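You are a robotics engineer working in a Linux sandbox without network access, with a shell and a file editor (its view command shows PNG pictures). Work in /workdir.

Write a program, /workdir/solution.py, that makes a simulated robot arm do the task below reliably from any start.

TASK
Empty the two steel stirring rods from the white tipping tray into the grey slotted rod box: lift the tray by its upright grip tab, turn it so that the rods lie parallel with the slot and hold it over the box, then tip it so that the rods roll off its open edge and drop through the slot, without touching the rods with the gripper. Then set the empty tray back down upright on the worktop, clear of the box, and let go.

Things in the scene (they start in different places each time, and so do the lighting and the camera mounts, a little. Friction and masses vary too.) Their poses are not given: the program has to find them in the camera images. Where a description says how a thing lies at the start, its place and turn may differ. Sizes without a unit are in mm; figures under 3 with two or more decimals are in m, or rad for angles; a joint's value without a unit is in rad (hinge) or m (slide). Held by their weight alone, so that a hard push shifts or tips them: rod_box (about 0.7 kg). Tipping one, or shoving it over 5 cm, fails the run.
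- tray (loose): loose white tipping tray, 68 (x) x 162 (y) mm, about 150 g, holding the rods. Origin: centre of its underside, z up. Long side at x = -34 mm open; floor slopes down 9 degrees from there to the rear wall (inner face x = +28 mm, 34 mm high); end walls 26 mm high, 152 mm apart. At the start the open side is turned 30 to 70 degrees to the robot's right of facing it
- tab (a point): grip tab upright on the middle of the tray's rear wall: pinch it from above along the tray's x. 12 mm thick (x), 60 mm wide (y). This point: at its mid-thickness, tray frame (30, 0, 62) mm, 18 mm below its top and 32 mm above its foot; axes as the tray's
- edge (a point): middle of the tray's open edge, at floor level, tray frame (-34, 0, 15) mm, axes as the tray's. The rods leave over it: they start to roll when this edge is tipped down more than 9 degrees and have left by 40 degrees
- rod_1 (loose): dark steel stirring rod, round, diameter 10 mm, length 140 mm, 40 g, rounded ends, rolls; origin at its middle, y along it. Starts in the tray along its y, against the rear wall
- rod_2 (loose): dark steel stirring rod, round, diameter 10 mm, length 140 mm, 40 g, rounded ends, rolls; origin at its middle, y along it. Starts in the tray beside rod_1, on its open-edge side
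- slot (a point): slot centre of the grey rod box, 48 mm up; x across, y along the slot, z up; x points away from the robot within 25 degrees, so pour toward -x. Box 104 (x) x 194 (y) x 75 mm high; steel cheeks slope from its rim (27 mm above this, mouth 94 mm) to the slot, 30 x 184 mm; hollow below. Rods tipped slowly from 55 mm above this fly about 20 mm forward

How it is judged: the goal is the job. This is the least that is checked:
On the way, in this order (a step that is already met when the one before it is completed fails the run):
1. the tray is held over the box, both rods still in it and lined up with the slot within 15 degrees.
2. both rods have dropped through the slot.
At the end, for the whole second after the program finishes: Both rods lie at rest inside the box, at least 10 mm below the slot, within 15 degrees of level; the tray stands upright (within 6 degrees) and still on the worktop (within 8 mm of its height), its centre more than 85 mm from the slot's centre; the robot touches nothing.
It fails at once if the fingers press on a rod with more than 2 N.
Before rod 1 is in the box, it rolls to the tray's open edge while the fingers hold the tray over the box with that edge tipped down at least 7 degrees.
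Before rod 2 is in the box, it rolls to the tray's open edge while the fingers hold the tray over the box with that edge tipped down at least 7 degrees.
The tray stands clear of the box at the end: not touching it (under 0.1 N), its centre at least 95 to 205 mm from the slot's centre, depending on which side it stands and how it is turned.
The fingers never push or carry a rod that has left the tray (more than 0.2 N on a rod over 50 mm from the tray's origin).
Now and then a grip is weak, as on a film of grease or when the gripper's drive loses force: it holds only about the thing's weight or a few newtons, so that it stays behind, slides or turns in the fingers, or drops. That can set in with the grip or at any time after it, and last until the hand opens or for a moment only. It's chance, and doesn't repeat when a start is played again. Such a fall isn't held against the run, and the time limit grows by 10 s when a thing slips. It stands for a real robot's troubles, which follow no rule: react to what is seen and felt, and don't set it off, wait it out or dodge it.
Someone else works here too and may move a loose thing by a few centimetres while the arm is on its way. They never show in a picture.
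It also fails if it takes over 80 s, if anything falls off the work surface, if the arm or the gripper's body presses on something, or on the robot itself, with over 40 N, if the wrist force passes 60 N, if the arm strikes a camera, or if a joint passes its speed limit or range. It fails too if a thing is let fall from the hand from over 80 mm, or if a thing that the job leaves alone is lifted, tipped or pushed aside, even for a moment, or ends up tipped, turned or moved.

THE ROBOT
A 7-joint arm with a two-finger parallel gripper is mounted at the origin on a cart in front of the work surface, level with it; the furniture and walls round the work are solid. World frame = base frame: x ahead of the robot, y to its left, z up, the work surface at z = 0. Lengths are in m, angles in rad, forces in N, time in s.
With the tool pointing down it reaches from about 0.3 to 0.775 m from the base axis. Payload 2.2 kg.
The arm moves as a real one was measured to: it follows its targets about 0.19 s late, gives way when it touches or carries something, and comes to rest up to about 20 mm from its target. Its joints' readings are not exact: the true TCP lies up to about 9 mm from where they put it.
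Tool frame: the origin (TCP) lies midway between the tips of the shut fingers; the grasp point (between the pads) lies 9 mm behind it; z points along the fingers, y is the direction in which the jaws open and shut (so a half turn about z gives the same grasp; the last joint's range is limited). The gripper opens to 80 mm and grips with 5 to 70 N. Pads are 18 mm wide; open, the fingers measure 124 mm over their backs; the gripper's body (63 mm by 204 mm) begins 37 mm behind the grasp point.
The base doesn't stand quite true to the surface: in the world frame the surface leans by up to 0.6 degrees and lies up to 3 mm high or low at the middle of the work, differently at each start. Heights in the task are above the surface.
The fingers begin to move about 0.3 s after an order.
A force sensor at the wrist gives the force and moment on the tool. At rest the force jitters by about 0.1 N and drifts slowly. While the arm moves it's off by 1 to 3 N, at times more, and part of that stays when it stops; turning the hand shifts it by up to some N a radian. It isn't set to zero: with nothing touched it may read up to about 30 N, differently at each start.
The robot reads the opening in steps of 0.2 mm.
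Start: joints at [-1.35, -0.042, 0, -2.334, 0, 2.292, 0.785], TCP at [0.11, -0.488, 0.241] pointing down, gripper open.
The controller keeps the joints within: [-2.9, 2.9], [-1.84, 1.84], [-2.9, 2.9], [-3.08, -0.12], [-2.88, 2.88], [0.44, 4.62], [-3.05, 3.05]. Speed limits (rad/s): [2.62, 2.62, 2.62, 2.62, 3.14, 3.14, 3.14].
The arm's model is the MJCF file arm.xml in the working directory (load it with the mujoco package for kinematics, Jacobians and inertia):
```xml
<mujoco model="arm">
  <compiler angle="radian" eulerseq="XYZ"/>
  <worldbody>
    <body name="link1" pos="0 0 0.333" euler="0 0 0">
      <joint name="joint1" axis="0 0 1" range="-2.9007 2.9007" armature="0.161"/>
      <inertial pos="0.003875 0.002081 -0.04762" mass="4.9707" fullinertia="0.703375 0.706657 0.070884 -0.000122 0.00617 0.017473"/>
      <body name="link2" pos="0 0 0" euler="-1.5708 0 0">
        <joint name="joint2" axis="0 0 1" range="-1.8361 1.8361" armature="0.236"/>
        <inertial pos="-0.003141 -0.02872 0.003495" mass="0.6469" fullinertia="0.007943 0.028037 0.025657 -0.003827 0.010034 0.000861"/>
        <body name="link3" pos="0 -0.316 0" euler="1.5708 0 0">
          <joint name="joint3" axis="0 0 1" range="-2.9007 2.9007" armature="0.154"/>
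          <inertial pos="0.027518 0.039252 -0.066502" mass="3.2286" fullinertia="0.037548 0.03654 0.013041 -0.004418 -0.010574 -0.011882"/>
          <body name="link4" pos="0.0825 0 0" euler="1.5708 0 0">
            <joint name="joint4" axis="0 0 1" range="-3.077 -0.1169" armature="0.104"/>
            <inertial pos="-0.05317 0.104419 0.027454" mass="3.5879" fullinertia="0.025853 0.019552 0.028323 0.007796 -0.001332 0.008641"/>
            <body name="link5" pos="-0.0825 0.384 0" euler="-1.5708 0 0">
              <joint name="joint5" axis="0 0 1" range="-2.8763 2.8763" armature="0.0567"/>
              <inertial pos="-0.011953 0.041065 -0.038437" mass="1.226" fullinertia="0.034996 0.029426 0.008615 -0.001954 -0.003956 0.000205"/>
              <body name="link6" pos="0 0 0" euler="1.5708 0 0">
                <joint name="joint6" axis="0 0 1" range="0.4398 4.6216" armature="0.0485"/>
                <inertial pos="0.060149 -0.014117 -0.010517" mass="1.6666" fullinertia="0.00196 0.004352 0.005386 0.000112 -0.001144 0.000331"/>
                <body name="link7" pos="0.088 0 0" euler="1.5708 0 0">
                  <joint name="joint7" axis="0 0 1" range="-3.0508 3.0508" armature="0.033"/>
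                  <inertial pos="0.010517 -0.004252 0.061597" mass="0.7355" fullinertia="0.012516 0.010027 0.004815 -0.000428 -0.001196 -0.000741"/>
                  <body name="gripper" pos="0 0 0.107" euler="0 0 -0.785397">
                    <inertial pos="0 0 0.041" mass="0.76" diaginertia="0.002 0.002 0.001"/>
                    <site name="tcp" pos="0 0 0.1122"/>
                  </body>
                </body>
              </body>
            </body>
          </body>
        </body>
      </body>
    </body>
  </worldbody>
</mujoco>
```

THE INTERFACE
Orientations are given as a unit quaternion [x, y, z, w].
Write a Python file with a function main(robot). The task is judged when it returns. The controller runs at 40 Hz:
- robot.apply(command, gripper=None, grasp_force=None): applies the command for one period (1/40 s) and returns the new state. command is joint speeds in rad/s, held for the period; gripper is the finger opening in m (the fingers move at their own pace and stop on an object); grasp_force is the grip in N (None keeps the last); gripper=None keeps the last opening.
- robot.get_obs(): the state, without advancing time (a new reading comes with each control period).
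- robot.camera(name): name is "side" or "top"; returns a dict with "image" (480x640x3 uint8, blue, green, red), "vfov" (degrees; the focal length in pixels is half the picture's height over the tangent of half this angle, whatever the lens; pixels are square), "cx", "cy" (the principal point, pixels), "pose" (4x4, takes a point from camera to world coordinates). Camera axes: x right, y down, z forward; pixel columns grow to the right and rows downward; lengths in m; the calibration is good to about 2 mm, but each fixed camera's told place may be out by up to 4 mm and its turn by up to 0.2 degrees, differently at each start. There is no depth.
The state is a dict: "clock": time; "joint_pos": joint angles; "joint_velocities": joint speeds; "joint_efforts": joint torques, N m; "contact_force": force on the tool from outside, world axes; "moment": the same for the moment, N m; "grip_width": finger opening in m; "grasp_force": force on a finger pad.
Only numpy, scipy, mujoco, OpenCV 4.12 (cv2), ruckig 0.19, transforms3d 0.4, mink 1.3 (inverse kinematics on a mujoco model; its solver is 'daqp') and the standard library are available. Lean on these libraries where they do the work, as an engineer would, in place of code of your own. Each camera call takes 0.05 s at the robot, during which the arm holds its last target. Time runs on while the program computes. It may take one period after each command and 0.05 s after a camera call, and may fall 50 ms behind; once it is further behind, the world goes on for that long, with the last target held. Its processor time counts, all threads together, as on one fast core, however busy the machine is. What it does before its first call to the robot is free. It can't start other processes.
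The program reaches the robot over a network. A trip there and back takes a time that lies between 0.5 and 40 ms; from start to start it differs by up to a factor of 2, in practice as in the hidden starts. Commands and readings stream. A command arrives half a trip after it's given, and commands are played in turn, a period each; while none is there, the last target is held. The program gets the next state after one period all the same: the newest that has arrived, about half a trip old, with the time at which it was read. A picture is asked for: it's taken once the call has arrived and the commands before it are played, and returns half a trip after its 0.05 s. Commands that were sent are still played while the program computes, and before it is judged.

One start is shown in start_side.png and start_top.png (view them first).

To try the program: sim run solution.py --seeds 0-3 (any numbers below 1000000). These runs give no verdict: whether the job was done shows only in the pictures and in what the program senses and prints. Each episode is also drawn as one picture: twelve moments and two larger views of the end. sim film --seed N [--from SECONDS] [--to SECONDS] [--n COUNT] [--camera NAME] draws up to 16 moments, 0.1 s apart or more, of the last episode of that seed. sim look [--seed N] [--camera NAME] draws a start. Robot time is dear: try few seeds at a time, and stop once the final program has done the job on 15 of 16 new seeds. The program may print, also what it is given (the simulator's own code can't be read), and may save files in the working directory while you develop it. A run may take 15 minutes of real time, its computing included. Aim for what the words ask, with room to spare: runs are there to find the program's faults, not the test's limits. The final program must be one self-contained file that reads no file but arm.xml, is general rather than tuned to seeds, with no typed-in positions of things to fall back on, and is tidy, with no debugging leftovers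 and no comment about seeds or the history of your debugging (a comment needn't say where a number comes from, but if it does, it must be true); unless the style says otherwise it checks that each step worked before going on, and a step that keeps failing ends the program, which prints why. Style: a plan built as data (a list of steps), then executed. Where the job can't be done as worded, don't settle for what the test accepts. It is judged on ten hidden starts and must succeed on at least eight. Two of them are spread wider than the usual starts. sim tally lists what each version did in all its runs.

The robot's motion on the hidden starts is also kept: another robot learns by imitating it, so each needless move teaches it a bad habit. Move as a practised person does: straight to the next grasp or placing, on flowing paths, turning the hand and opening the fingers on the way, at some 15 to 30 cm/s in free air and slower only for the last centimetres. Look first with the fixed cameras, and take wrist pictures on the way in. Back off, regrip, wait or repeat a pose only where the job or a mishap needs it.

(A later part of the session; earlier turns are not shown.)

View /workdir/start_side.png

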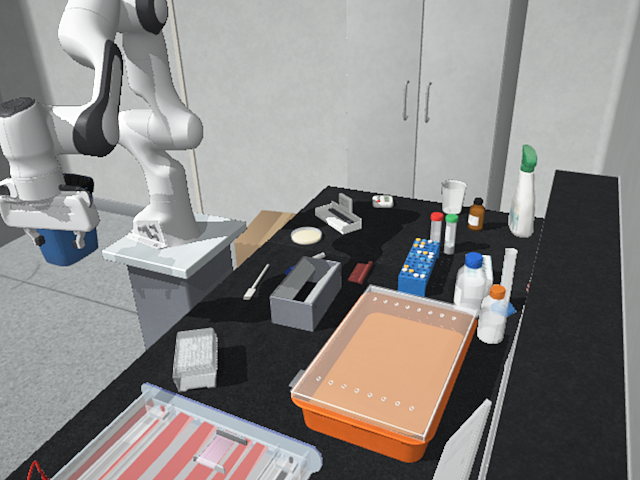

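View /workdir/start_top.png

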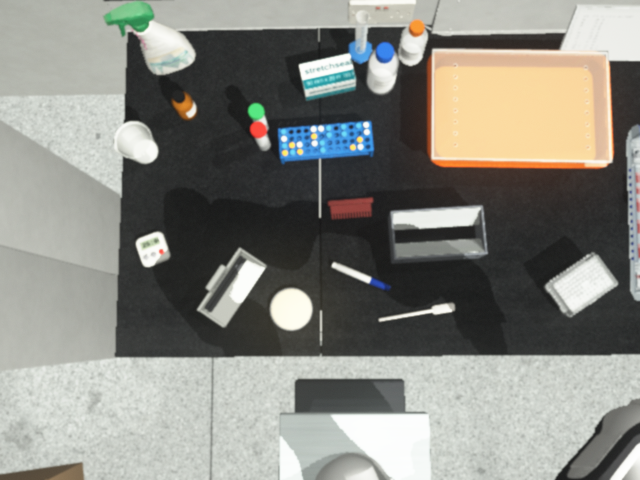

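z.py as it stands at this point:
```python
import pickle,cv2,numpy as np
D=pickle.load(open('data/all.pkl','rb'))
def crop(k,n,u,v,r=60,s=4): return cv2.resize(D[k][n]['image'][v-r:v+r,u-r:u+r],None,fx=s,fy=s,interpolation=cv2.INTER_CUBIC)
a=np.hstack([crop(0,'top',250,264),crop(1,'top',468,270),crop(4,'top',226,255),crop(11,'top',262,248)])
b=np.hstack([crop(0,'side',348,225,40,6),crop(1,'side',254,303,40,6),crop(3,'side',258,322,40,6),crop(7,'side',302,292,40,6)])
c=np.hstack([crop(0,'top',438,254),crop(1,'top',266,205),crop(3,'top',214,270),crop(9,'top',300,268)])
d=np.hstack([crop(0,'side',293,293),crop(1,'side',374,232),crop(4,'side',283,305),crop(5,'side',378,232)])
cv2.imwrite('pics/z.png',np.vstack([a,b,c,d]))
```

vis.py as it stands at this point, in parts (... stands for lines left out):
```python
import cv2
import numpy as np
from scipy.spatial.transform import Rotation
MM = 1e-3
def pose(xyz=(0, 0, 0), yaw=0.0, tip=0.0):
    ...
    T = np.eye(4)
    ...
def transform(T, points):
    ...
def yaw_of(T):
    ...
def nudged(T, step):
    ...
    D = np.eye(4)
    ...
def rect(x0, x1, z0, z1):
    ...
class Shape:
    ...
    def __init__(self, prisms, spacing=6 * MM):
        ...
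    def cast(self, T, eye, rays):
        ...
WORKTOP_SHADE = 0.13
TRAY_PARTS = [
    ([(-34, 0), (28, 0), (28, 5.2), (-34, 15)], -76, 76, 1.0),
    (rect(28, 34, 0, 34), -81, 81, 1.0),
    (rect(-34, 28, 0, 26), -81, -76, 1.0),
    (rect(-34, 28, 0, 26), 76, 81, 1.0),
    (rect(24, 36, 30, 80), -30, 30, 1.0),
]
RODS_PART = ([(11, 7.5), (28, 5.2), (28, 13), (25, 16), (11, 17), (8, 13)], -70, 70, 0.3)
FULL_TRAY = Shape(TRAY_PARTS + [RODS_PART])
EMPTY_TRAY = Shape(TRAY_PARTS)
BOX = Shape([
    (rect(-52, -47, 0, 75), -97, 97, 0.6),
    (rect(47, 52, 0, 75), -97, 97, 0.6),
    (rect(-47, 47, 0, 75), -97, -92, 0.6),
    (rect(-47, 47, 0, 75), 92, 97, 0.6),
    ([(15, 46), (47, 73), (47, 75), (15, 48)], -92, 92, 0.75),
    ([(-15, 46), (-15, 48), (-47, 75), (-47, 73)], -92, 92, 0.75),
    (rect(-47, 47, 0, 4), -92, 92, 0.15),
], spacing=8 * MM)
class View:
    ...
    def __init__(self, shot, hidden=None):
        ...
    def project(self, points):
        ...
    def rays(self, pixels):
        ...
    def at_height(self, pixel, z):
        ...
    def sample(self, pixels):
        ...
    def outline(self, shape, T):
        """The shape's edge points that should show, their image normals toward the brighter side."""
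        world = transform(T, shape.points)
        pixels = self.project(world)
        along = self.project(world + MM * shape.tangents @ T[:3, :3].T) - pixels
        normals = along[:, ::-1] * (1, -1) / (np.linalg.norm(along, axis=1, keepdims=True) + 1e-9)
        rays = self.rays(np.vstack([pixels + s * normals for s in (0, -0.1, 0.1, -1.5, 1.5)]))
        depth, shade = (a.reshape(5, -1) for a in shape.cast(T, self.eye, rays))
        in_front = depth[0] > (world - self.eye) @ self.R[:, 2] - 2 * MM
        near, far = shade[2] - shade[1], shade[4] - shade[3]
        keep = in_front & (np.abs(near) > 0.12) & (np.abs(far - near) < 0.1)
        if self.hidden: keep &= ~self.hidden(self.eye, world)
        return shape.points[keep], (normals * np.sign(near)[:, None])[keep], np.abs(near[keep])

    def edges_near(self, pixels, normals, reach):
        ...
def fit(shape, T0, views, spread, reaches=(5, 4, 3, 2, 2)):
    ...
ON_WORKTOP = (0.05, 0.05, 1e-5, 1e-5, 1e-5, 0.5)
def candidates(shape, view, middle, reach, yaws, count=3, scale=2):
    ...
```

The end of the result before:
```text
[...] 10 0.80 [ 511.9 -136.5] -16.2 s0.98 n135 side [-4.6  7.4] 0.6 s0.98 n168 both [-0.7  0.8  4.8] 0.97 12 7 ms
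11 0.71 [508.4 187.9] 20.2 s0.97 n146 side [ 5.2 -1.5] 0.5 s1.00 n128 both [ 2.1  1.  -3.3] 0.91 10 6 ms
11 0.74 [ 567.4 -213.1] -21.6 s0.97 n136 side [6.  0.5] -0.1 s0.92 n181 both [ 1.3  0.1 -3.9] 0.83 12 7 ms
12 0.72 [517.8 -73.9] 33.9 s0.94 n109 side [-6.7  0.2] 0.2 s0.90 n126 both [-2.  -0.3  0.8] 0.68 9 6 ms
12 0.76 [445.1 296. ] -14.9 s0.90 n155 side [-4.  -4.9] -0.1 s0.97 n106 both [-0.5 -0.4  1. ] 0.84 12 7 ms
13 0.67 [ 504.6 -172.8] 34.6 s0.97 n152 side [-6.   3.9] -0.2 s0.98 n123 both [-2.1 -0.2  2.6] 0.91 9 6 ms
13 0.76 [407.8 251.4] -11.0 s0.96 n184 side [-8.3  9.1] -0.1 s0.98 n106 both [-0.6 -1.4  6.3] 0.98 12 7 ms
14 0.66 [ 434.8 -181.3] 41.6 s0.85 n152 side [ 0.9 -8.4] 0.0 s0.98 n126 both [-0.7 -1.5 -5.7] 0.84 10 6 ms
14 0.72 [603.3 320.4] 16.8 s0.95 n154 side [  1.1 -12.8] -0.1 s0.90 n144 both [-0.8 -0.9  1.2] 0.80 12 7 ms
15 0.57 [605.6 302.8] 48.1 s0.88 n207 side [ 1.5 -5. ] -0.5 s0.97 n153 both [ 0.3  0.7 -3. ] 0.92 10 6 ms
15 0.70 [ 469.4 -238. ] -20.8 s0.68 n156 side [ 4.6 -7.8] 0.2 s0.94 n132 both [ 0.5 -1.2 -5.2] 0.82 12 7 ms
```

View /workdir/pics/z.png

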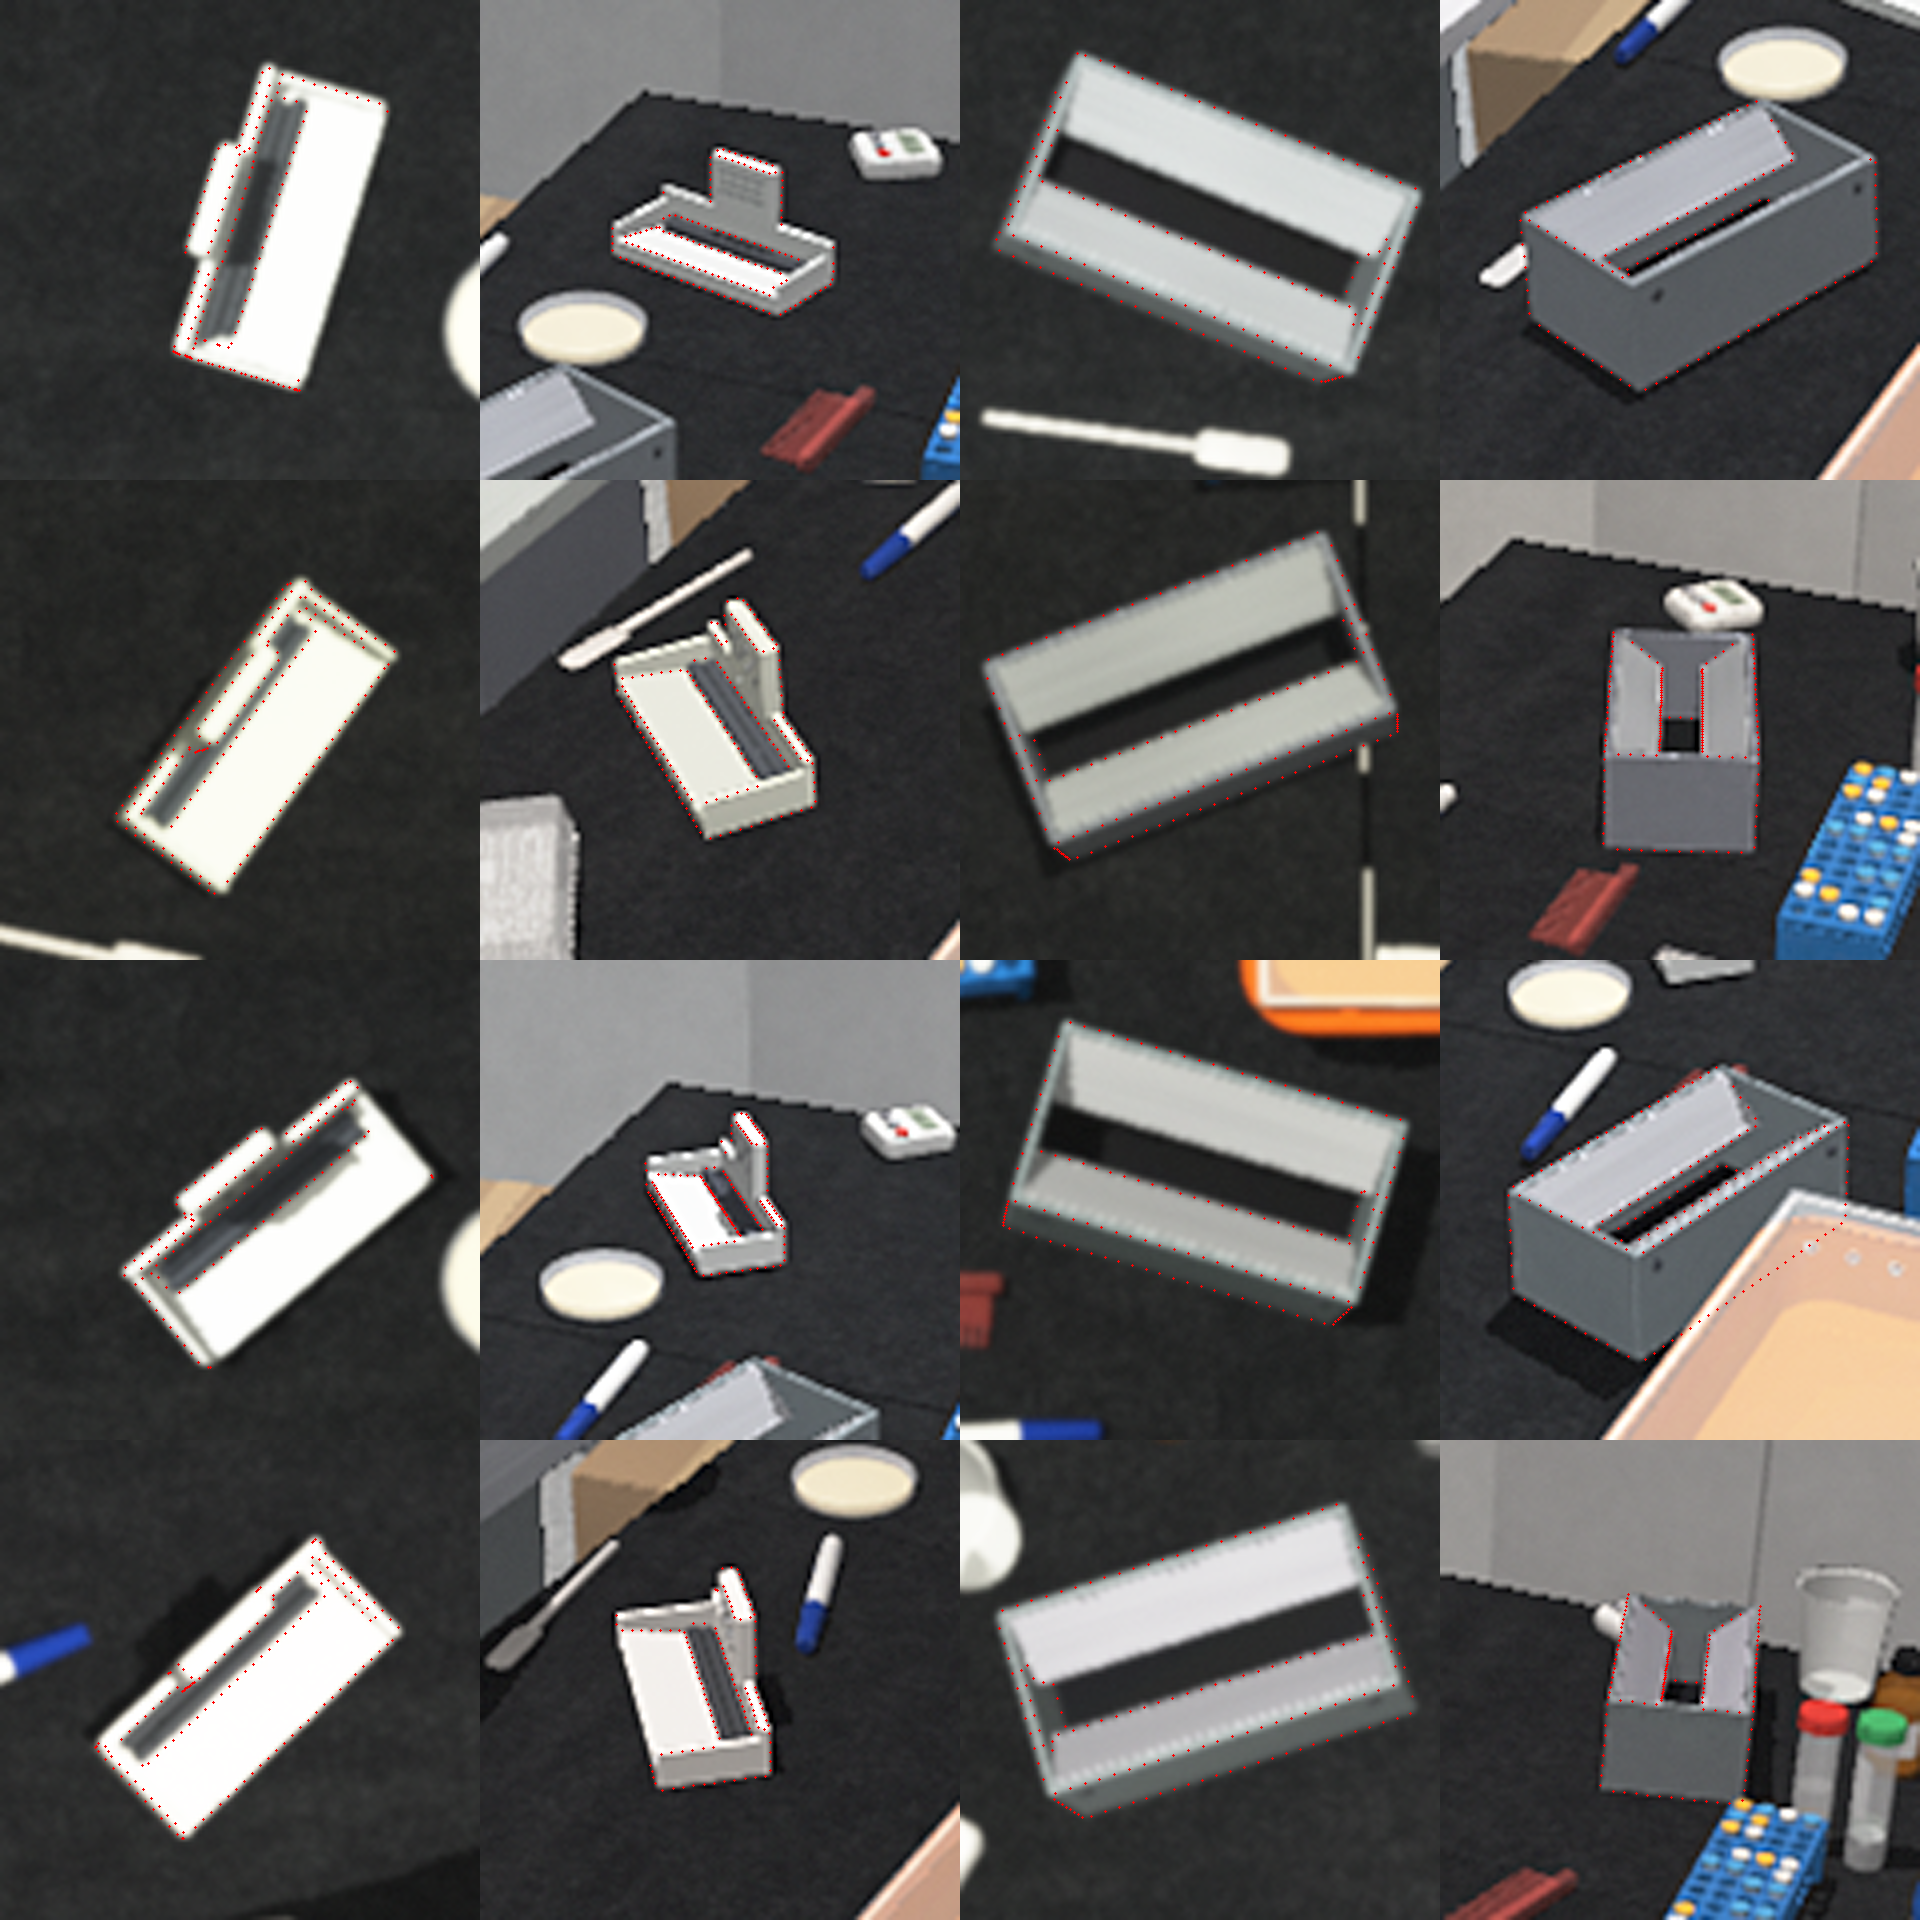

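```bash
cd /workdir; sed -i 's/keep = in_front & (np.abs(near) > 0.12) & (np.abs(far - near) < 0.1)/keep = in_front \& (np.abs(near) > 0.12) \& (far * np.sign(near) > 0.12) \& (np.abs(near) > 0.4 * np.abs(far))/' vis.py
cat vis.py > ident.py; cat >> ident.py <<'E'
import mujoco, mink, pickle, os
def main(robot):
    m=mujoco.MjModel.from_xml_path('arm.xml'); cfg=mink.Configuration(m)
    o=robot.get_obs(); q0=np.array(o['joint_pos']); cfg.update(q0)
    ft=mink.FrameTask('tcp','site',1,1); pt=mink.PostureTask(m,[0,0,.02,0,0,0,0]); pt.set_target(q0)
    shots=[(0,robot.camera('top'),robot.camera('side'),o)]
    top=View(shots[0][1])
    c=candidates(FULL_TRAY,top,np.array([.5,0,0]),(.25,.45),np.radians(np.arange(10,95,8)))
    T,s,n=max((fit(FULL_TRAY,T,[top],ON_WORKTOP) for _,T in c),key=lambda f:f[1])
    G=np.diag([1.,1,1,1]);G[:3,:3]=[[0,-1,0],[-1,0,0],[0,0,-1]]
    T0=cfg.get_transform_frame_to_world('tcp','site').as_matrix()
    cur=np.r_[T0[:3,3],yaw_of(T0@np.linalg.inv(G)),0]; log=[]; qt=q0.copy()
    def go(goal,dur,hold,grip=None):
        nonlocal cur,qt
        for i in range(int((dur+hold)*40)):
            u=min((i+1)/40/dur,1); x=cur+(goal-cur)*(10*u**3-15*u**4+6*u**5)
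            ft.set_target(mink.SE3.from_matrix(pose(x[:3],x[3],x[4])@G))
            for _ in range(2): cfg.integrate_inplace(mink.solve_ik(cfg,[ft,pt],1,'daqp',1e-6),1)
            o=robot.apply((cfg.q-qt)*40,gripper=grip); qt=cfg.q.copy(); log.append((qt,o))
        cur=goal.copy()
        return o
    tab=transform(T,np.array([.03,0,.115]))
    g=np.r_[tab,yaw_of(T),0]
    def snap(o): shots.append((len(log),robot.camera('top'),robot.camera('side'),o))
    snap(go(g,3,1,0.06))
    for d in([0,0,.02,0,0],[.005,0,0,0,0],[.005,0,0,0,0],[0,.01,0,0,0],[-.01,-.01,0,0,0]):
        o=go(cur+d,.4,.6)
    snap(o)
    snap(go(cur+[0,0,.05,-.6,.7],2,1,0.0))
    pickle.dump((log,shots,T),open('data/id_%d.pkl'%(T[1,3]*1000),'wb'))
E
sim run ident.py --seeds 0-1; ls data/id*
cat > a1.py <<'E'
import pickle,glob,numpy as np,cv2,mujoco
try:
  import matplotlib; print('mpl')
except Exception as e: print(e)
np.set_printoptions(precision=1,suppress=True,linewidth=200)
m=mujoco.MjModel.from_xml_path('arm.xml');d=mujoco.MjData(m)
def fk(q): d.qpos[:]=q;mujoco.mj_kinematics(m,d);return d.site_xpos[0].copy()
ims=[]
for f in sorted(glob.glob('data/id_*')):
  log,shots,T=pickle.load(open(f,'rb'))
  print(f)
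  for i in range(0,len(log),8):
    qt,o=log[i];ql=log[max(i-8,0)][0]
    print(i,'%.3f'%o['clock'],(qt-o['joint_pos'])*1e3,(ql-o['joint_pos'])*1e3,(fk(o['joint_pos'])-fk(ql))*1e3,o['contact_force']-log[0][1]['contact_force'],'%.1f'%(o['grip_width']*1e3))
  ims+=[np.hstack([s[1]['image'],s[2]['image']]) for s in shots[1::2]]
cv2.imwrite('pics/z.png',np.vstack(ims))
E
python a1.py
```

View /workdir/pics/z.png

```text
seed 0: ran (13.82 s)
  peaks (forces smoothed over 0.04 s; joint_speed as a share of its limit): {'wrist_N': 0.97, 'joint_speed': 0.76}
seed 1: ran (13.82 s)
  peaks (forces smoothed over 0.04 s; joint_speed as a share of its limit): {'wrist_N': 0.5, 'joint_speed': 0.4}
seed 0 drawn, picture: /workdir/pics/film_18_0.png
seed 1 drawn, picture: /workdir/pics/film_18_1.png
2 run
data/id_-265.pkl
data/id_222.pkl
No module named 'matplotlib'
data/id_-265.pkl
0 0.150 [ 0.  -2.7 -0.  -4.7  0.   7.7 -0. ] [ 0.  -2.7 -0.  -4.7  0.   7.7 -0. ] [ 0. -0.  0.] [0. 0. 0.] 80.4
8 0.350 [ 2.8 -3.7  0.  -7.3  0.   9.3  0.2] [ 0.  -2.7  0.  -4.7  0.   7.7 -0. ] [-0. -0.  0.] [-0.1  0.1  0.2] 80.4
16 0.550 [ 17.   -8.6   0.  -20.   -0.   17.1   1.6] [ 2.7 -3.7  0.  -7.3 -0.   9.2  0.2] [-1.2 -0.9  0.5] [-0.2  0.1  0.4] 73.5
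24 0.750 [ 39.  -18.1   0.  -42.7   0.   34.3   5.2] [  6.9  -8.6   0.  -16.1   0.   17.1   1.6] [-2.9 -2.8  1.1] [-0.4  0.3 -0.8] 60.5
32 0.950 [ 60.  -29.6   0.  -64.1   0.   51.4  12.8] [  6.7 -18.1   0.  -25.6   0.   24.3   5.2] [-2.3 -4.3 -0.2] [-0.2 -0.2  0.1] 60.1
40 1.150 [ 81.5 -37.5  -0.  -76.7   0.   59.2  26. ] [  6.4 -29.6  -0.  -33.1   0.   23.5  12.8] [-1.1 -6.5 -2.5] [-1.2 -0.6 -0.9] 59.9
48 1.350 [101.2 -34.5  -0.1 -76.8   0.   64.   39.9] [  6.7 -37.4  -0.1 -37.6   0.   22.   20.1] [-0.1 -7.9 -4.2] [-0.3 -0.2  0.4] 59.9
56 1.550 [113.8 -15.3  -0.7 -61.1   0.   66.4  44.5] [  6.1 -34.5  -0.7 -35.6   0.   21.8  19.4] [ 1.  -7.2 -3.7] [-0.1  0.4  0.1] 59.9
64 1.750 [117.3  21.   -1.8 -30.3   0.1  66.9  44.4] [  5.6 -15.8  -1.8 -24.3   0.1  24.   17.6] [ 0.6 -4.1  0.2] [-0.4  0.7 -0.4] 59.9
72 1.950 [110.8  53.9  -2.3   1.8  -0.   62.1  40.6] [  5.6   4.   -2.3 -11.8   0.   25.7  16.6] [-0.7 -1.5  4.1] [ 1.3  1.2 -0.5] 59.9
80 2.150 [96.  68.4 -2.5 29.9 -0.  46.  34.8] [ 6.  14.  -2.5  2.3 -0.  19.2 16.6] [-3.2  0.8  3.9] [ 0.7  1.7 -0.4] 59.9
88 2.350 [75.6 71.7 -2.5 51.  -0.  28.7 28.5] [ 5.9 22.  -2.5 18.3 -0.  11.7 16.8] [-6.9  3.4  2.7] [0.4 1.1 0.3] 59.9
96 2.550 [54.  61.9 -2.5 49.1 -0.  21.3 24. ] [ 6.2 23.8 -2.5 20.3 -0.  12.  17.6] [-7.6  3.1  3.1] [ 0.4  1.  -0.6] 59.9
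104 2.750 [33.8 44.  -2.5 36.9 -0.  17.  21.6] [ 6.6 20.7 -2.5 17.9 -0.  12.8 18.7] [-7.4  2.3  2.7] [0.6 0.5 0.7] 59.9
112 2.950 [17.8 25.5 -2.5 22.3 -0.  14.6 21.1] [ 7.1 16.1 -2.5 14.3 -0.  13.2 20.1] [-6.9  1.4  1.8] [-0.   0.6 -0.1] 59.9
120 3.150 [ 9.3 13.5 -2.5 11.8 -0.  14.2 21.3] [ 8.  12.3 -2.5 10.8 -0.  14.  21.2] [-6.4  0.6  1.1] [0.6 0.8 0.1] 59.9
128 3.350 [ 8.5 10.9 -2.5  9.  -0.  14.2 21.3] [ 8.5 10.9 -2.5  9.  -0.  14.2 21.3] [-6.1  0.   1. ] [0.1 0.1 0.1] 59.9
136 3.550 [ 8.5 10.9 -2.5  8.7 -0.  14.2 21.3] [ 8.5 10.9 -2.5  8.7 -0.  14.2 21.3] [-6.  -0.   1.1] [0.4 0.8 0.1] 59.9
144 3.750 [ 8.5 10.9 -2.5  8.7 -0.  14.1 21.3] [ 8.5 10.9 -2.5  8.7 -0.  14.1 21.3] [-6.  -0.   1.1] [ 0.5  0.6 -0.1] 59.9
152 3.950 [ 8.6 10.9 -2.5  8.7 -0.  14.1 21.3] [ 8.6 10.9 -2.5  8.7 -0.  14.1 21.3] [-6.  -0.   1.1] [ 0.3  0.5 -0.1] 59.9
160 4.275 [ 8.5 10.8 -2.5  8.7 -0.  14.  21.3] [ 8.5 10.9 -2.5  8.7 -0.  14.2 21.3] [-6.  -0.   1.1] [ 0.1  0.7 -0.2] 59.9
168 4.475 [  8.5 -18.5  -2.5   9.   -0.  -16.   21.3] [ 8.5 10.8 -2.5  8.3 -0.  14.  21.3] [-5.8 -0.1  1.2] [ 0.1  0.6 -0.1] 59.9
176 4.675 [  8.5 -34.4  -2.5   1.8  -0.  -35.1  21.3] [  8.5 -16.5  -2.5   0.7  -0.  -16.   21.3] [-1.7 -2.4 -7.1] [ 0.4 -0.1 -0.5] 59.9
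184 4.875 [  8.5 -23.   -2.5  -0.9  -0.  -35.   21.3] [  8.5 -23.   -2.5  -0.9  -0.  -35.   21.3] [ 1.6 -4.3 -8.1] [0.5 0.6 0.6] 59.9
192 5.075 [  8.6 -20.4  -2.5  -0.9  -0.  -35.   21.2] [  8.6 -20.4  -2.5  -0.9  -0.  -35.   21.2] [ 2.  -4.6 -6.7] [ 0.2  0.6 -0.1] 59.9
200 5.275 [  8.5 -20.3  -2.5  -0.9  -0.  -35.   21.3] [  8.5 -20.3  -2.5  -0.9  -0.  -35.   21.3] [ 2.1 -4.6 -6.7] [0.5 0.6 0.2] 59.9
208 5.475 [ 11.5 -14.1  -2.5   8.3  -0.  -38.   24.2] [  8.5 -20.3  -2.5  -0.9  -0.  -35.   21.3] [ 2.  -4.5 -6.7] [ 0.   0.6 -0.1] 59.9
216 5.675 [ 11.7 -10.2  -2.5  13.2  -0.  -39.7  25.9] [  9.8 -14.1  -2.5   7.4  -0.  -37.8  24. ] [-0.2 -4.  -6.4] [ 0.3  0.8 -0.1] 59.9
224 5.875 [  9.2 -10.2  -2.5  10.2  -0.  -37.9  24.6] [  9.2 -10.2  -2.5  10.2  -0.  -37.9  24.6] [-0.6 -3.5 -5.5] [ 0.1  0.4 -0. ] 59.9
232 6.075 [  9.  -10.2  -2.5   9.9  -0.  -37.7  24.5] [  9.  -10.2  -2.5   9.9  -0.  -37.7  24.5] [-0.5 -3.5 -5.4] [0.  0.5 0.1] 59.9
240 6.275 [  9.1 -10.2  -2.5  10.   -0.  -37.7  24.5] [  9.  -10.2  -2.5   9.9  -0.  -37.7  24.5] [-0.5 -3.4 -5.4] [0.1 0.5 0.2] 59.9
248 6.475 [ 11.9  -3.9  -2.5  19.1  -0.  -40.6  27.4] [  9.  -10.2  -2.5   9.8  -0.  -37.6  24.5] [-0.4 -3.5 -5.4] [0.3 0.6 0. ] 59.9
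256 6.675 [ 11.8  -0.   -2.5  20.6  -0.  -39.   26.9] [ 10.   -3.9  -2.5  14.8  -0.  -37.1  25.1] [-1.8 -3.2 -4.1] [ 0.1  0.3 -0.1] 59.9
264 6.875 [  9.1  -0.   -2.5  16.2  -0.  -35.7  24.6] [  9.1  -0.   -2.5  16.2  -0.  -35.7  24.6] [-1.8 -2.8 -2.8] [0.4 0.8 0.1] 59.9
272 7.075 [  8.9  -0.   -2.5  16.   -0.  -35.4  24.5] [  8.9  -0.   -2.5  16.   -0.  -35.4  24.5] [-1.7 -2.7 -2.7] [0.2 0.7 0.2] 59.9
280 7.275 [  9.   -0.   -2.5  15.9  -0.  -35.4  24.5] [  8.9   0.   -2.5  15.9  -0.  -35.4  24.4] [-1.7 -2.7 -2.7] [ 0.4  0.5 -0.1] 59.9
288 7.475 [ 19.5  -6.8  -2.5   5.9  -0.  -32.   34.8] [  8.8  -0.   -2.5  16.   -0.  -35.4  24.1] [-1.7 -2.7 -2.7] [0.3 0.5 0.2] 59.9
296 7.675 [ 17.8 -10.9  -2.5  -0.2  -0.  -29.1  32.5] [ 11.1  -6.8  -2.5   5.9  -0.  -31.1  25.8] [ 0.2 -5.  -2.8] [ 0.4 -0.  -0. ] 59.9
304 7.875 [  7.8 -10.9  -2.5  -0.2  -0.  -28.7  23.6] [  7.8 -10.9  -2.5  -0.2  -0.  -28.7  23.6] [ 2.5 -4.3 -2.8] [ 0.5  0.8 -0.1] 59.9
312 8.075 [  7.4 -10.9  -2.5  -0.2  -0.  -28.7  23.3] [  7.4 -10.9  -2.5  -0.2  -0.  -28.7  23.3] [ 2.6 -4.1 -2.8] [0.3 0.5 0.1] 59.9
320 8.275 [  7.3 -10.9  -2.5  -0.3  -0.  -28.7  23.2] [  7.3 -10.9  -2.5  -0.2  -0.  -28.7  23.3] [ 2.6 -4.1 -2.8] [ 0.   0.4 -0.2] 59.9
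328 8.475 [ -9.2 -16.8  -2.5  -9.   -0.  -25.8   6.7] [  7.3 -10.9  -2.5  -0.2  -0.  -28.7  23.2] [ 2.6 -4.  -2.8] [ 0.4  0.4 -0.1] 59.9
336 8.675 [-14.8 -20.4  -0.8 -14.   -0.  -23.8  -3.7] [ -4.4 -16.8  -0.8  -8.8  -0.  -25.5   6.7] [ 7.1 -0.8 -3. ] [ 0.2  0.6 -0.3] 59.9
344 8.875 [ -3.6 -20.4  -0.  -12.7  -0.  -23.8  -3.7] [ -3.6 -20.4  -0.  -12.7  -0.  -23.8  -3.7] [ 7.4 -2.  -3.4] [0.  0.2 0.1] 59.9
352 9.075 [ -2.7 -20.4  -0.  -12.6  -0.  -23.8  -3.7] [ -2.7 -20.4  -0.  -12.6  -0.  -23.8  -3.7] [ 7.1 -2.4 -3.5] [ 0.2  0.5 -0. ] 59.9
360 9.408 [ -2.7 -20.3  -0.  -12.5   0.  -23.8  -3.7] [ -2.7 -20.3  -0.  -12.5  -0.  -23.8  -3.7] [ 7.1 -2.3 -3.5] [0.3 0.6 0.3] 59.9
368 9.608 [ -4.1 -22.1  -0.  -13.5  15.1 -23.3 -10.7] [ -2.7 -20.3  -0.  -12.6   0.  -23.8  -3.8] [ 7.1 -2.4 -3.5] [0.2 0.7 0.1] 59.9
376 9.808 [-10.  -30.6  -0.  -18.2  80.8 -20.9 -42.9] [ -3.7 -22.2  -0.  -13.5   9.8 -23.3 -10.6] [ 7.1 -2.4 -4.1] [0.5 0.4 0.3] 53.0
384 10.008 [-18.2 -47.4  -0.  -29.3 154.9 -15.2 -87.9] [ -6.1 -30.   -0.  -18.2  12.6 -20.9 -23.6] [ 7.7 -1.8 -6.5] [ 0.5  0.8 -0.2] 33.6
392 10.208 [ -21.4  -63.5   -0.   -45.9  214.3   -5.4 -113.2] [ -6.3 -38.   -0.  -26.9   9.  -15.2 -19.8] [ 8.8 -2.7 -7.8] [0.5 0.3 0.6] 13.4
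400 10.408 [ -18.6  -71.     0.2  -58.2  253.1    7.4 -129.3] [ -5.1 -40.7   0.2 -32.9   7.1  -5.3 -13.6] [ 8.9 -3.3 -7.6] [ 0.3  0.  -0.1] 0.4
408 10.608 [ -12.7  -70.3    1.   -62.4  261.    18.5 -134.7] [ -3.5 -40.4   1.  -36.1   7.9   7.4  -8.8] [ 8.6 -2.9 -6.9] [ 0.7 -0.1 -0.3] 0.4
416 10.808 [  -7.3  -63.5    2.   -57.2  230.2   20.3 -122.5] [ -1.7 -39.1   2.  -35.7  11.5  14.8  -6.9] [ 8.2 -2.4 -6.3] [-0.9  0.4 -0.2] 0.4
424 11.008 [ -4.7 -53.2   2.  -45.8 165.3  14.  -91.1] [ -1.4 -37.4   2.  -31.9  17.2  13.6  -8.9] [ 7.4 -2.  -6.5] [-0.8 -0.3 -0.1] 0.4
432 11.208 [ -3.2 -41.6   2.  -34.   88.6  11.3 -50.9] [ -1.7 -34.8   2.  -28.   23.1  12.2 -13.5] [ 6.5 -1.4 -6.5] [-0.7 -0.1  0.4] 0.4
440 11.408 [ -2.1 -32.8   2.  -26.   35.3  11.1 -23. ] [ -1.9 -31.9   2.  -25.2  26.4  11.3 -17.9] [ 5.8 -1.  -6.1] [-0.3  0.  -0.5] 0.4
448 11.608 [ -2.1 -30.2   2.  -24.   24.3  11.1 -19.2] [ -2.1 -30.2   2.  -24.   24.3  11.1 -19.2] [ 5.7 -0.9 -5.7] [-0.7 -0.1  0. ] 0.4
456 11.808 [ -2.1 -30.1   2.  -24.   23.5  11.1 -19.2] [ -2.1 -30.1   2.  -24.   23.5  11.1 -19.2] [ 5.7 -0.8 -5.6] [-0.5 -0.1 -0.2] 0.4
464 12.008 [ -2.1 -30.1   2.  -24.   23.4  11.1 -19.2] [ -2.1 -30.1   2.  -24.   23.4  11.1 -19.2] [ 5.8 -0.8 -5.6] [-0.4 -0.2  0.1] 0.4
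472 12.208 [ -2.1 -30.1   2.  -24.   23.4  11.1 -19.2] [ -2.1 -30.1   2.  -24.   23.4  11.1 -19.2] [ 5.7 -0.9 -5.6] [-0.5  0.1 -0. ] 0.4
data/id_222.pkl
0 0.150 [-0.  -2.7  0.  -4.7  0.   7.6  0. ] [-0.  -2.7  0.  -4.7  0.   7.6  0. ] [ 0. -0. -0.] [0. 0. 0.] 80.4
8 0.350 [  4.   -8.6   0.  -13.2   0.   10.2  -0. ] [-0.  -2.7  0.  -4.7  0.   7.7 -0. ] [-0. -0. -0.] [0.1 0.2 0.1] 80.4
16 0.550 [ 24.  -38.4   0.  -54.5   0.   22.7   0.5] [  3.4  -8.7   0.  -12.2   0.   10.2  -0. ] [-1.2 -2.3  0. ] [-0.4 -0.5 -0. ] 73.5
24 0.750 [  56.1  -97.8    0.  -123.3    0.    45.8    5.3] [  7.  -33.9   0.  -34.8   0.   21.2   0.5] [-1.8 -7.2 -3.7] [-1.4 -1.3  0.8] 60.5
32 0.950 [  97.4 -155.6    0.  -183.7    0.1   58.1   25.1] [  6.4 -58.2   0.  -54.5   0.   26.4   5.3] [  0.4 -11.8  -6.5] [-1.  -1.8 -0.5] 60.1
40 1.150 [ 156.8 -190.6   -0.4 -214.5    0.1   59.9   71.7] [  6.  -72.4  -0.4 -66.4   0.   29.9  17.1] [  3.1 -14.2  -6.3] [-0.1 -0.8  0.2] 60.1
48 1.350 [ 235.3 -185.1   -4.2 -202.     0.1   57.4  128.1] [  6.  -80.   -4.2 -70.5   0.1  31.   14.9] [  6.9 -13.3  -4.9] [-1.2  0.2 -1.5] 59.9
56 1.550 [ 310.3 -103.7  -10.4 -134.2    0.1   69.8  183.7] [  7.2 -76.4 -10.4 -64.6   0.1  27.6   9.1] [ 9.3 -9.2 -2.9] [-0.7  0.3  0.5] 60.1
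64 1.750 [328.2  52.6 -13.2 -17.2   0.1  94.4 193.5] [ 10.4 -45.2 -13.2 -43.2   0.1  22.6   7.7] [ 7.3 -4.4  0.3] [-0.5  0.8 -0.4] 60.1
72 1.950 [272.1 200.5 -13.2 110.9   0.1  86.2 142.7] [ 12.9  25.2 -13.2  -1.9   0.1  23.7   9.6] [-0.4 -1.   6.9] [ 1.2  0.  -0.5] 60.1
80 2.150 [191.5 261.9 -13.2 201.6   0.   40.5  77.4] [ 12.8  84.  -13.2  44.1   0.1  20.1  10.4] [-11.8  -1.6  12.7] [-2.1  0.9 -0.6] 59.9
88 2.350 [127.6 234.3 -13.2 213.1  -0.    5.6  35.1] [ 14.6  87.9 -13.2  54.1   0.   18.3  12.4] [-14.4  -4.6  15.4] [-0.8  0.1 -0.1] 59.9
96 2.550 [ 81.1 169.  -13.2 178.3  -0.  -18.8  15.7] [ 14.4  63.7 -13.2  48.9  -0.    5.4  13.5] [-12.3  -5.2  11.6] [-1.   0.1 -0. ] 59.9
104 2.750 [ 47.4 100.5 -13.2 125.6  -0.1 -38.6  10.1] [ 12.9  38.1 -13.2  43.4  -0.  -18.8  13.3] [-9.1 -3.6  5.2] [-0.4  1.1 -1.1] 59.9
112 2.950 [ 24.9  45.1 -13.2  70.7  -0.1 -44.9   7.9] [ 12.   19.9 -13.2  36.6  -0.1 -35.9  10.1] [-6.  -1.7  0.4] [-0.6  0.2  0.1] 59.9
120 3.150 [ 14.   12.6 -13.2  31.1  -0.1 -36.9   7.6] [ 12.4   9.4 -13.2  26.7  -0.  -35.7   7.9] [-3.5 -0.7 -1.5] [-0.9 -0.2 -0.5] 59.9
128 3.350 [ 13.1   5.5 -12.9  20.6  -0.1 -33.1   7.6] [ 13.1   5.5 -12.9  20.6  -0.1 -33.1   7.6] [-1.8 -0.4 -1.6] [-1.2 -0.6  0.3] 59.9
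136 3.550 [ 13.    5.5 -12.6  19.9  -0.  -32.6   7.6] [ 13.    5.5 -12.6  19.9  -0.  -32.6   7.6] [-1.5 -0.4 -1.4] [-1.3 -0.6  0.2] 59.9
144 3.750 [ 13.1   5.5 -12.6  19.9  -0.1 -32.5   7.6] [ 13.1   5.5 -12.6  19.9  -0.1 -32.5   7.6] [-1.5 -0.5 -1.4] [-1.3 -0.5 -0.2] 59.9
152 3.950 [ 13.1   5.5 -12.6  19.9  -0.1 -32.5   7.6] [ 13.1   5.5 -12.6  19.9  -0.1 -32.5   7.6] [-1.5 -0.5 -1.4] [-1.4 -0.5  0. ] 59.9
160 4.283 [ 13.1   5.4 -12.6  19.9  -0.1 -32.6   7.6] [ 13.1   5.5 -12.6  19.9  -0.1 -32.5   7.6] [-1.5 -0.5 -1.4] [-1.4 -0.5 -0.2] 59.9
168 4.483 [ 13.1 -21.1 -12.6  20.   -0.  -58.7   7.6] [ 13.1   5.4 -12.6  19.3  -0.1 -31.5   7.7] [-1.4 -0.4 -1.3] [-1.6 -0.4 -0.2] 59.9
176 4.683 [ 13.1 -34.5 -12.6   7.9  -0.  -55.2   7.7] [ 13.1 -18.3 -12.6   6.8  -0.  -37.9   7.7] [ 0.9  0.7 -9.1] [-1.6 -1.2  0.2] 59.9
184 4.883 [ 13.1 -20.6 -12.6   1.   -0.1 -36.1   7.7] [ 13.1 -20.6 -12.6   1.   -0.1 -36.1   7.7] [ 2.8  1.7 -8.3] [-1.2 -0.7  0.4] 59.9
192 5.083 [ 13.1 -17.  -12.6   0.9  -0.  -33.2   7.6] [ 13.1 -17.  -12.6   0.9  -0.  -33.2   7.6] [ 2.9  1.8 -6.6] [-1.3 -0.5 -0.1] 59.9
200 5.283 [ 13.1 -17.  -12.6   1.   -0.1 -33.    7.6] [ 13.1 -17.  -12.6   0.9  -0.1 -32.9   7.6] [ 2.9  1.7 -6.6] [-1.2 -0.5 -0.2] 59.9
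208 5.483 [ 10.5 -10.6 -12.6  10.9  -0.1 -36.5   5. ] [ 13.1 -17.  -12.6   1.   -0.1 -33.    7.6] [ 2.9  1.7 -6.6] [-1.3 -0.4 -0.1] 59.9
216 5.683 [  8.8  -6.6 -11.3  15.8  -0.  -37.9   3.4] [ 10.5 -10.6 -11.3   9.6  -0.  -35.7   5. ] [ 0.5  1.2 -6.2] [-1.1 -0.5  0.3] 59.9
224 5.883 [  8.8  -6.7  -9.9  12.4  -0.1 -35.3   3.4] [  8.8  -6.7  -9.9  12.4  -0.1 -35.3   3.4] [-0.1  1.  -5.2] [-1.2 -0.6  0.2] 59.9
232 6.083 [  8.8  -6.7  -9.9  12.   -0.  -35.    3.4] [  8.8  -6.7  -9.9  12.   -0.  -35.    3.4] [ 0.   1.1 -5.1] [-1.1 -0.4 -0.2] 59.9
240 6.283 [  8.8  -6.6  -9.9  12.   -0.  -35.    3.4] [  8.8  -6.7  -9.9  12.   -0.  -34.9   3.4] [ 0.   1.1 -5.1] [-1.5 -0.4 -0.3] 59.9
248 6.483 [  6.3  -0.3  -9.9  21.9  -0.  -38.5   0.8] [  8.8  -6.6  -9.9  11.9  -0.  -34.9   3.4] [ 0.1  1.1 -5. ] [-1.4 -0.4 -0.1] 59.9
256 6.683 [  4.6   3.8  -8.5  23.7  -0.1 -37.   -0.8] [  6.2  -0.2  -8.5  17.5  -0.1 -34.7   0.8] [-1.5  1.  -3.7] [-0.8 -0.6  0.1] 59.9
264 6.883 [  4.7   3.7  -7.2  19.2  -0.  -33.4  -0.8] [  4.7   3.7  -7.2  19.2  -0.  -33.4  -0.8] [-1.8  0.9 -2.3] [-1.4 -0.4  0.1] 59.9
272 7.083 [  4.7   3.7  -7.1  18.9  -0.  -33.1  -0.8] [  4.7   3.7  -7.1  18.9  -0.  -33.1  -0.8] [-1.7  0.9 -2.2] [-1.1 -0.5 -0.2] 59.9
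280 7.283 [  4.7   3.8  -7.2  19.   -0.1 -33.1  -0.7] [  4.7   3.7  -7.2  18.9  -0.1 -33.1  -0.8] [-1.7  0.9 -2.2] [-1.2 -0.2  0.1] 59.9
288 7.483 [ 14.5  10.4  -7.1  29.3  -0.1 -36.8   9.1] [  4.7   3.8  -7.1  18.8  -0.1 -33.   -0.8] [-1.7  0.9 -2.2] [-1.3 -0.3 -0.1] 59.9
296 7.683 [ 16.9  13.9  -7.1  30.9  -0.1 -35.3  15.2] [ 10.8   9.7  -7.1  24.2  -0.1 -32.8   9.1] [-1.4 -2.7 -1. ] [-1.7 -0.7  0.2] 59.9
304 7.883 [  9.6  10.9  -7.2  24.4  -0.1 -32.4  15.2] [  9.6  10.9  -7.2  24.4  -0.1 -32.4  15.2] [-1.6 -2.1 -0.4] [-1.3 -0.5  0.4] 59.9
312 8.083 [  9.    9.1  -7.1  23.1  -0.1 -32.3  15.3] [  9.    9.1  -7.1  23.1  -0.1 -32.3  15.3] [-1.5 -1.7 -0.9] [-0.9 -0.6 -0. ] 59.9
320 8.283 [  9.    8.8  -7.2  22.8  -0.1 -32.3  15.2] [  9.    8.9  -7.2  22.9  -0.1 -32.3  15.2] [-1.5 -1.7 -1. ] [-1.3 -0.5 -0. ] 59.9
328 8.483 [  4.3 -10.6  -7.1  -7.7  -0.  -21.2  10.6] [  9.    8.8  -7.1  22.8  -0.  -32.2  15.2] [-1.5 -1.6 -1. ] [-1.1 -0.6  0.2] 59.9
336 8.683 [  1.4 -22.7  -6.2 -24.5  -0.  -13.9   7.6] [  4.4 -10.6  -6.2  -5.6  -0.  -20.7  10.6] [ 4.   3.5 -1.8] [-1.2 -0.6 -0.1] 59.9
344 8.883 [  1.4 -22.7  -4.1 -18.   -0.1 -13.9   7.6] [  1.4 -22.7  -4.1 -18.   -0.1 -13.9   7.6] [ 5.6  4.7 -4.3] [-1.4 -0.6 -0.3] 59.9
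352 9.083 [  1.4 -22.7  -3.9 -17.3  -0.1 -13.9   7.6] [  1.4 -22.7  -3.9 -17.3  -0.1 -13.9   7.6] [ 5.3  4.5 -4.6] [-1.5 -0.5  0.1] 59.9
360 9.417 [  1.4 -22.7  -3.9 -17.3  -0.  -13.9   7.6] [  1.4 -22.7  -3.9 -17.3  -0.1 -13.9   7.6] [ 5.3  4.5 -4.6] [-1.2 -0.5 -0. ] 59.9
368 9.617 [  0.3 -25.9  -3.9 -21.9  10.2  -6.6   5.4] [  1.4 -22.7  -3.9 -17.3  -0.  -13.9   7.6] [ 5.3  4.5 -4.6] [-1.2 -0.6  0.1] 59.9
376 9.817 [ -3.8 -40.5  -3.  -43.9  57.4  28.5  -5.8] [  0.3 -25.8  -3.  -21.9   8.2  -6.6   5.5] [ 5.5  4.1 -5.2] [-1.1 -0.4 -0.1] 53.0
384 10.017 [ -7.6 -62.7  -0.7 -80.3 118.4  88.  -34.7] [ -3.5 -34.6  -0.7 -35.8  12.   14.6  -5.9] [ 5.5  5.  -6.5] [-1.6  0.1 -0.5] 33.6
392 10.217 [   0.8  -77.4   -0.5 -104.6  191.6  125.7  -83.1] [ -5.6 -41.4  -0.5 -43.5  12.2  15.4 -19.5] [ 7.   7.6 -7.2] [-1.7  0.   0. ] 13.4
400 10.417 [  31.   -76.6   -0.4 -102.2  288.4  143.9 -145.4] [  0.1 -44.7  -0.5 -46.3   6.1  14.2 -10. ] [ 9.3  6.3 -7.5] [-1.   0.   0.7] 0.4
408 10.617 [  63.5  -57.6   -0.4  -58.1  410.3  129.3 -249.7] [  8.1 -42.7  -0.4 -44.4  -5.5  15.6   8. ] [10.6  3.5 -7. ] [-0.3 -1.1  0.3] 0.4
416 10.817 [  50.3  -32.9   -0.5    7.8  465.2   82.7 -340.3] [  8.5 -34.7  -0.5 -34.3 -12.9  14.6  17.4] [ 8.   2.9 -6.5] [-0.5 -0.7  0.5] 0.4
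424 11.017 [  10.1  -13.4   -0.4   48.2  375.6   37.6 -312.1] [  6.1 -17.5  -0.4  -3.3   0.3  11.1   7.6] [-0.8 -1.2 -8.7] [-0.8 -0.7  0.4] 0.4
432 11.217 [  -4.1   -7.7   -0.3   35.   195.7   20.7 -171.3] [  3.6  -8.5  -0.3  11.2  19.9  15.3 -11. ] [-3.9 -1.4 -8.6] [-1.5  0.2 -0.6] 0.4
440 11.417 [ -5.4  -7.7  -0.3  14.4  56.5  15.  -50.7] [ -3.9  -7.7  -0.3  11.3  32.2  14.6 -28. ] [-4.4  1.9 -7.4] [-0.8 -0.6 -0.1] 0.4
448 11.617 [ -4.7  -7.7  -0.3   8.8  29.2  14.6 -28.9] [ -4.7  -7.7  -0.3   8.8  29.2  14.6 -28.9] [-3.8  2.9 -6.5] [-0.8 -0.1  0.3] 0.4
456 11.817 [ -4.7  -7.7  -0.3   8.5  27.9  14.6 -28.8] [ -4.7  -7.7  -0.3   8.5  27.9  14.6 -28.8] [-3.7  3.  -6.4] [-0.4 -0.3  0.1] 0.4
464 12.017 [ -4.7  -7.7  -0.3   8.4  27.8  14.6 -28.8] [ -4.7  -7.7  -0.3   8.4  27.8  14.6 -28.8] [-3.7  3.  -6.4] [-0.4 -0.   0.2] 0.4
472 12.217 [ -4.7  -7.7  -0.4   8.4  27.7  14.6 -28.8] [ -4.7  -7.7  -0.4   8.4  27.7  14.6 -28.8] [-3.7  3.  -6.4] [-0.8  0.1  0.3] 0.4
```

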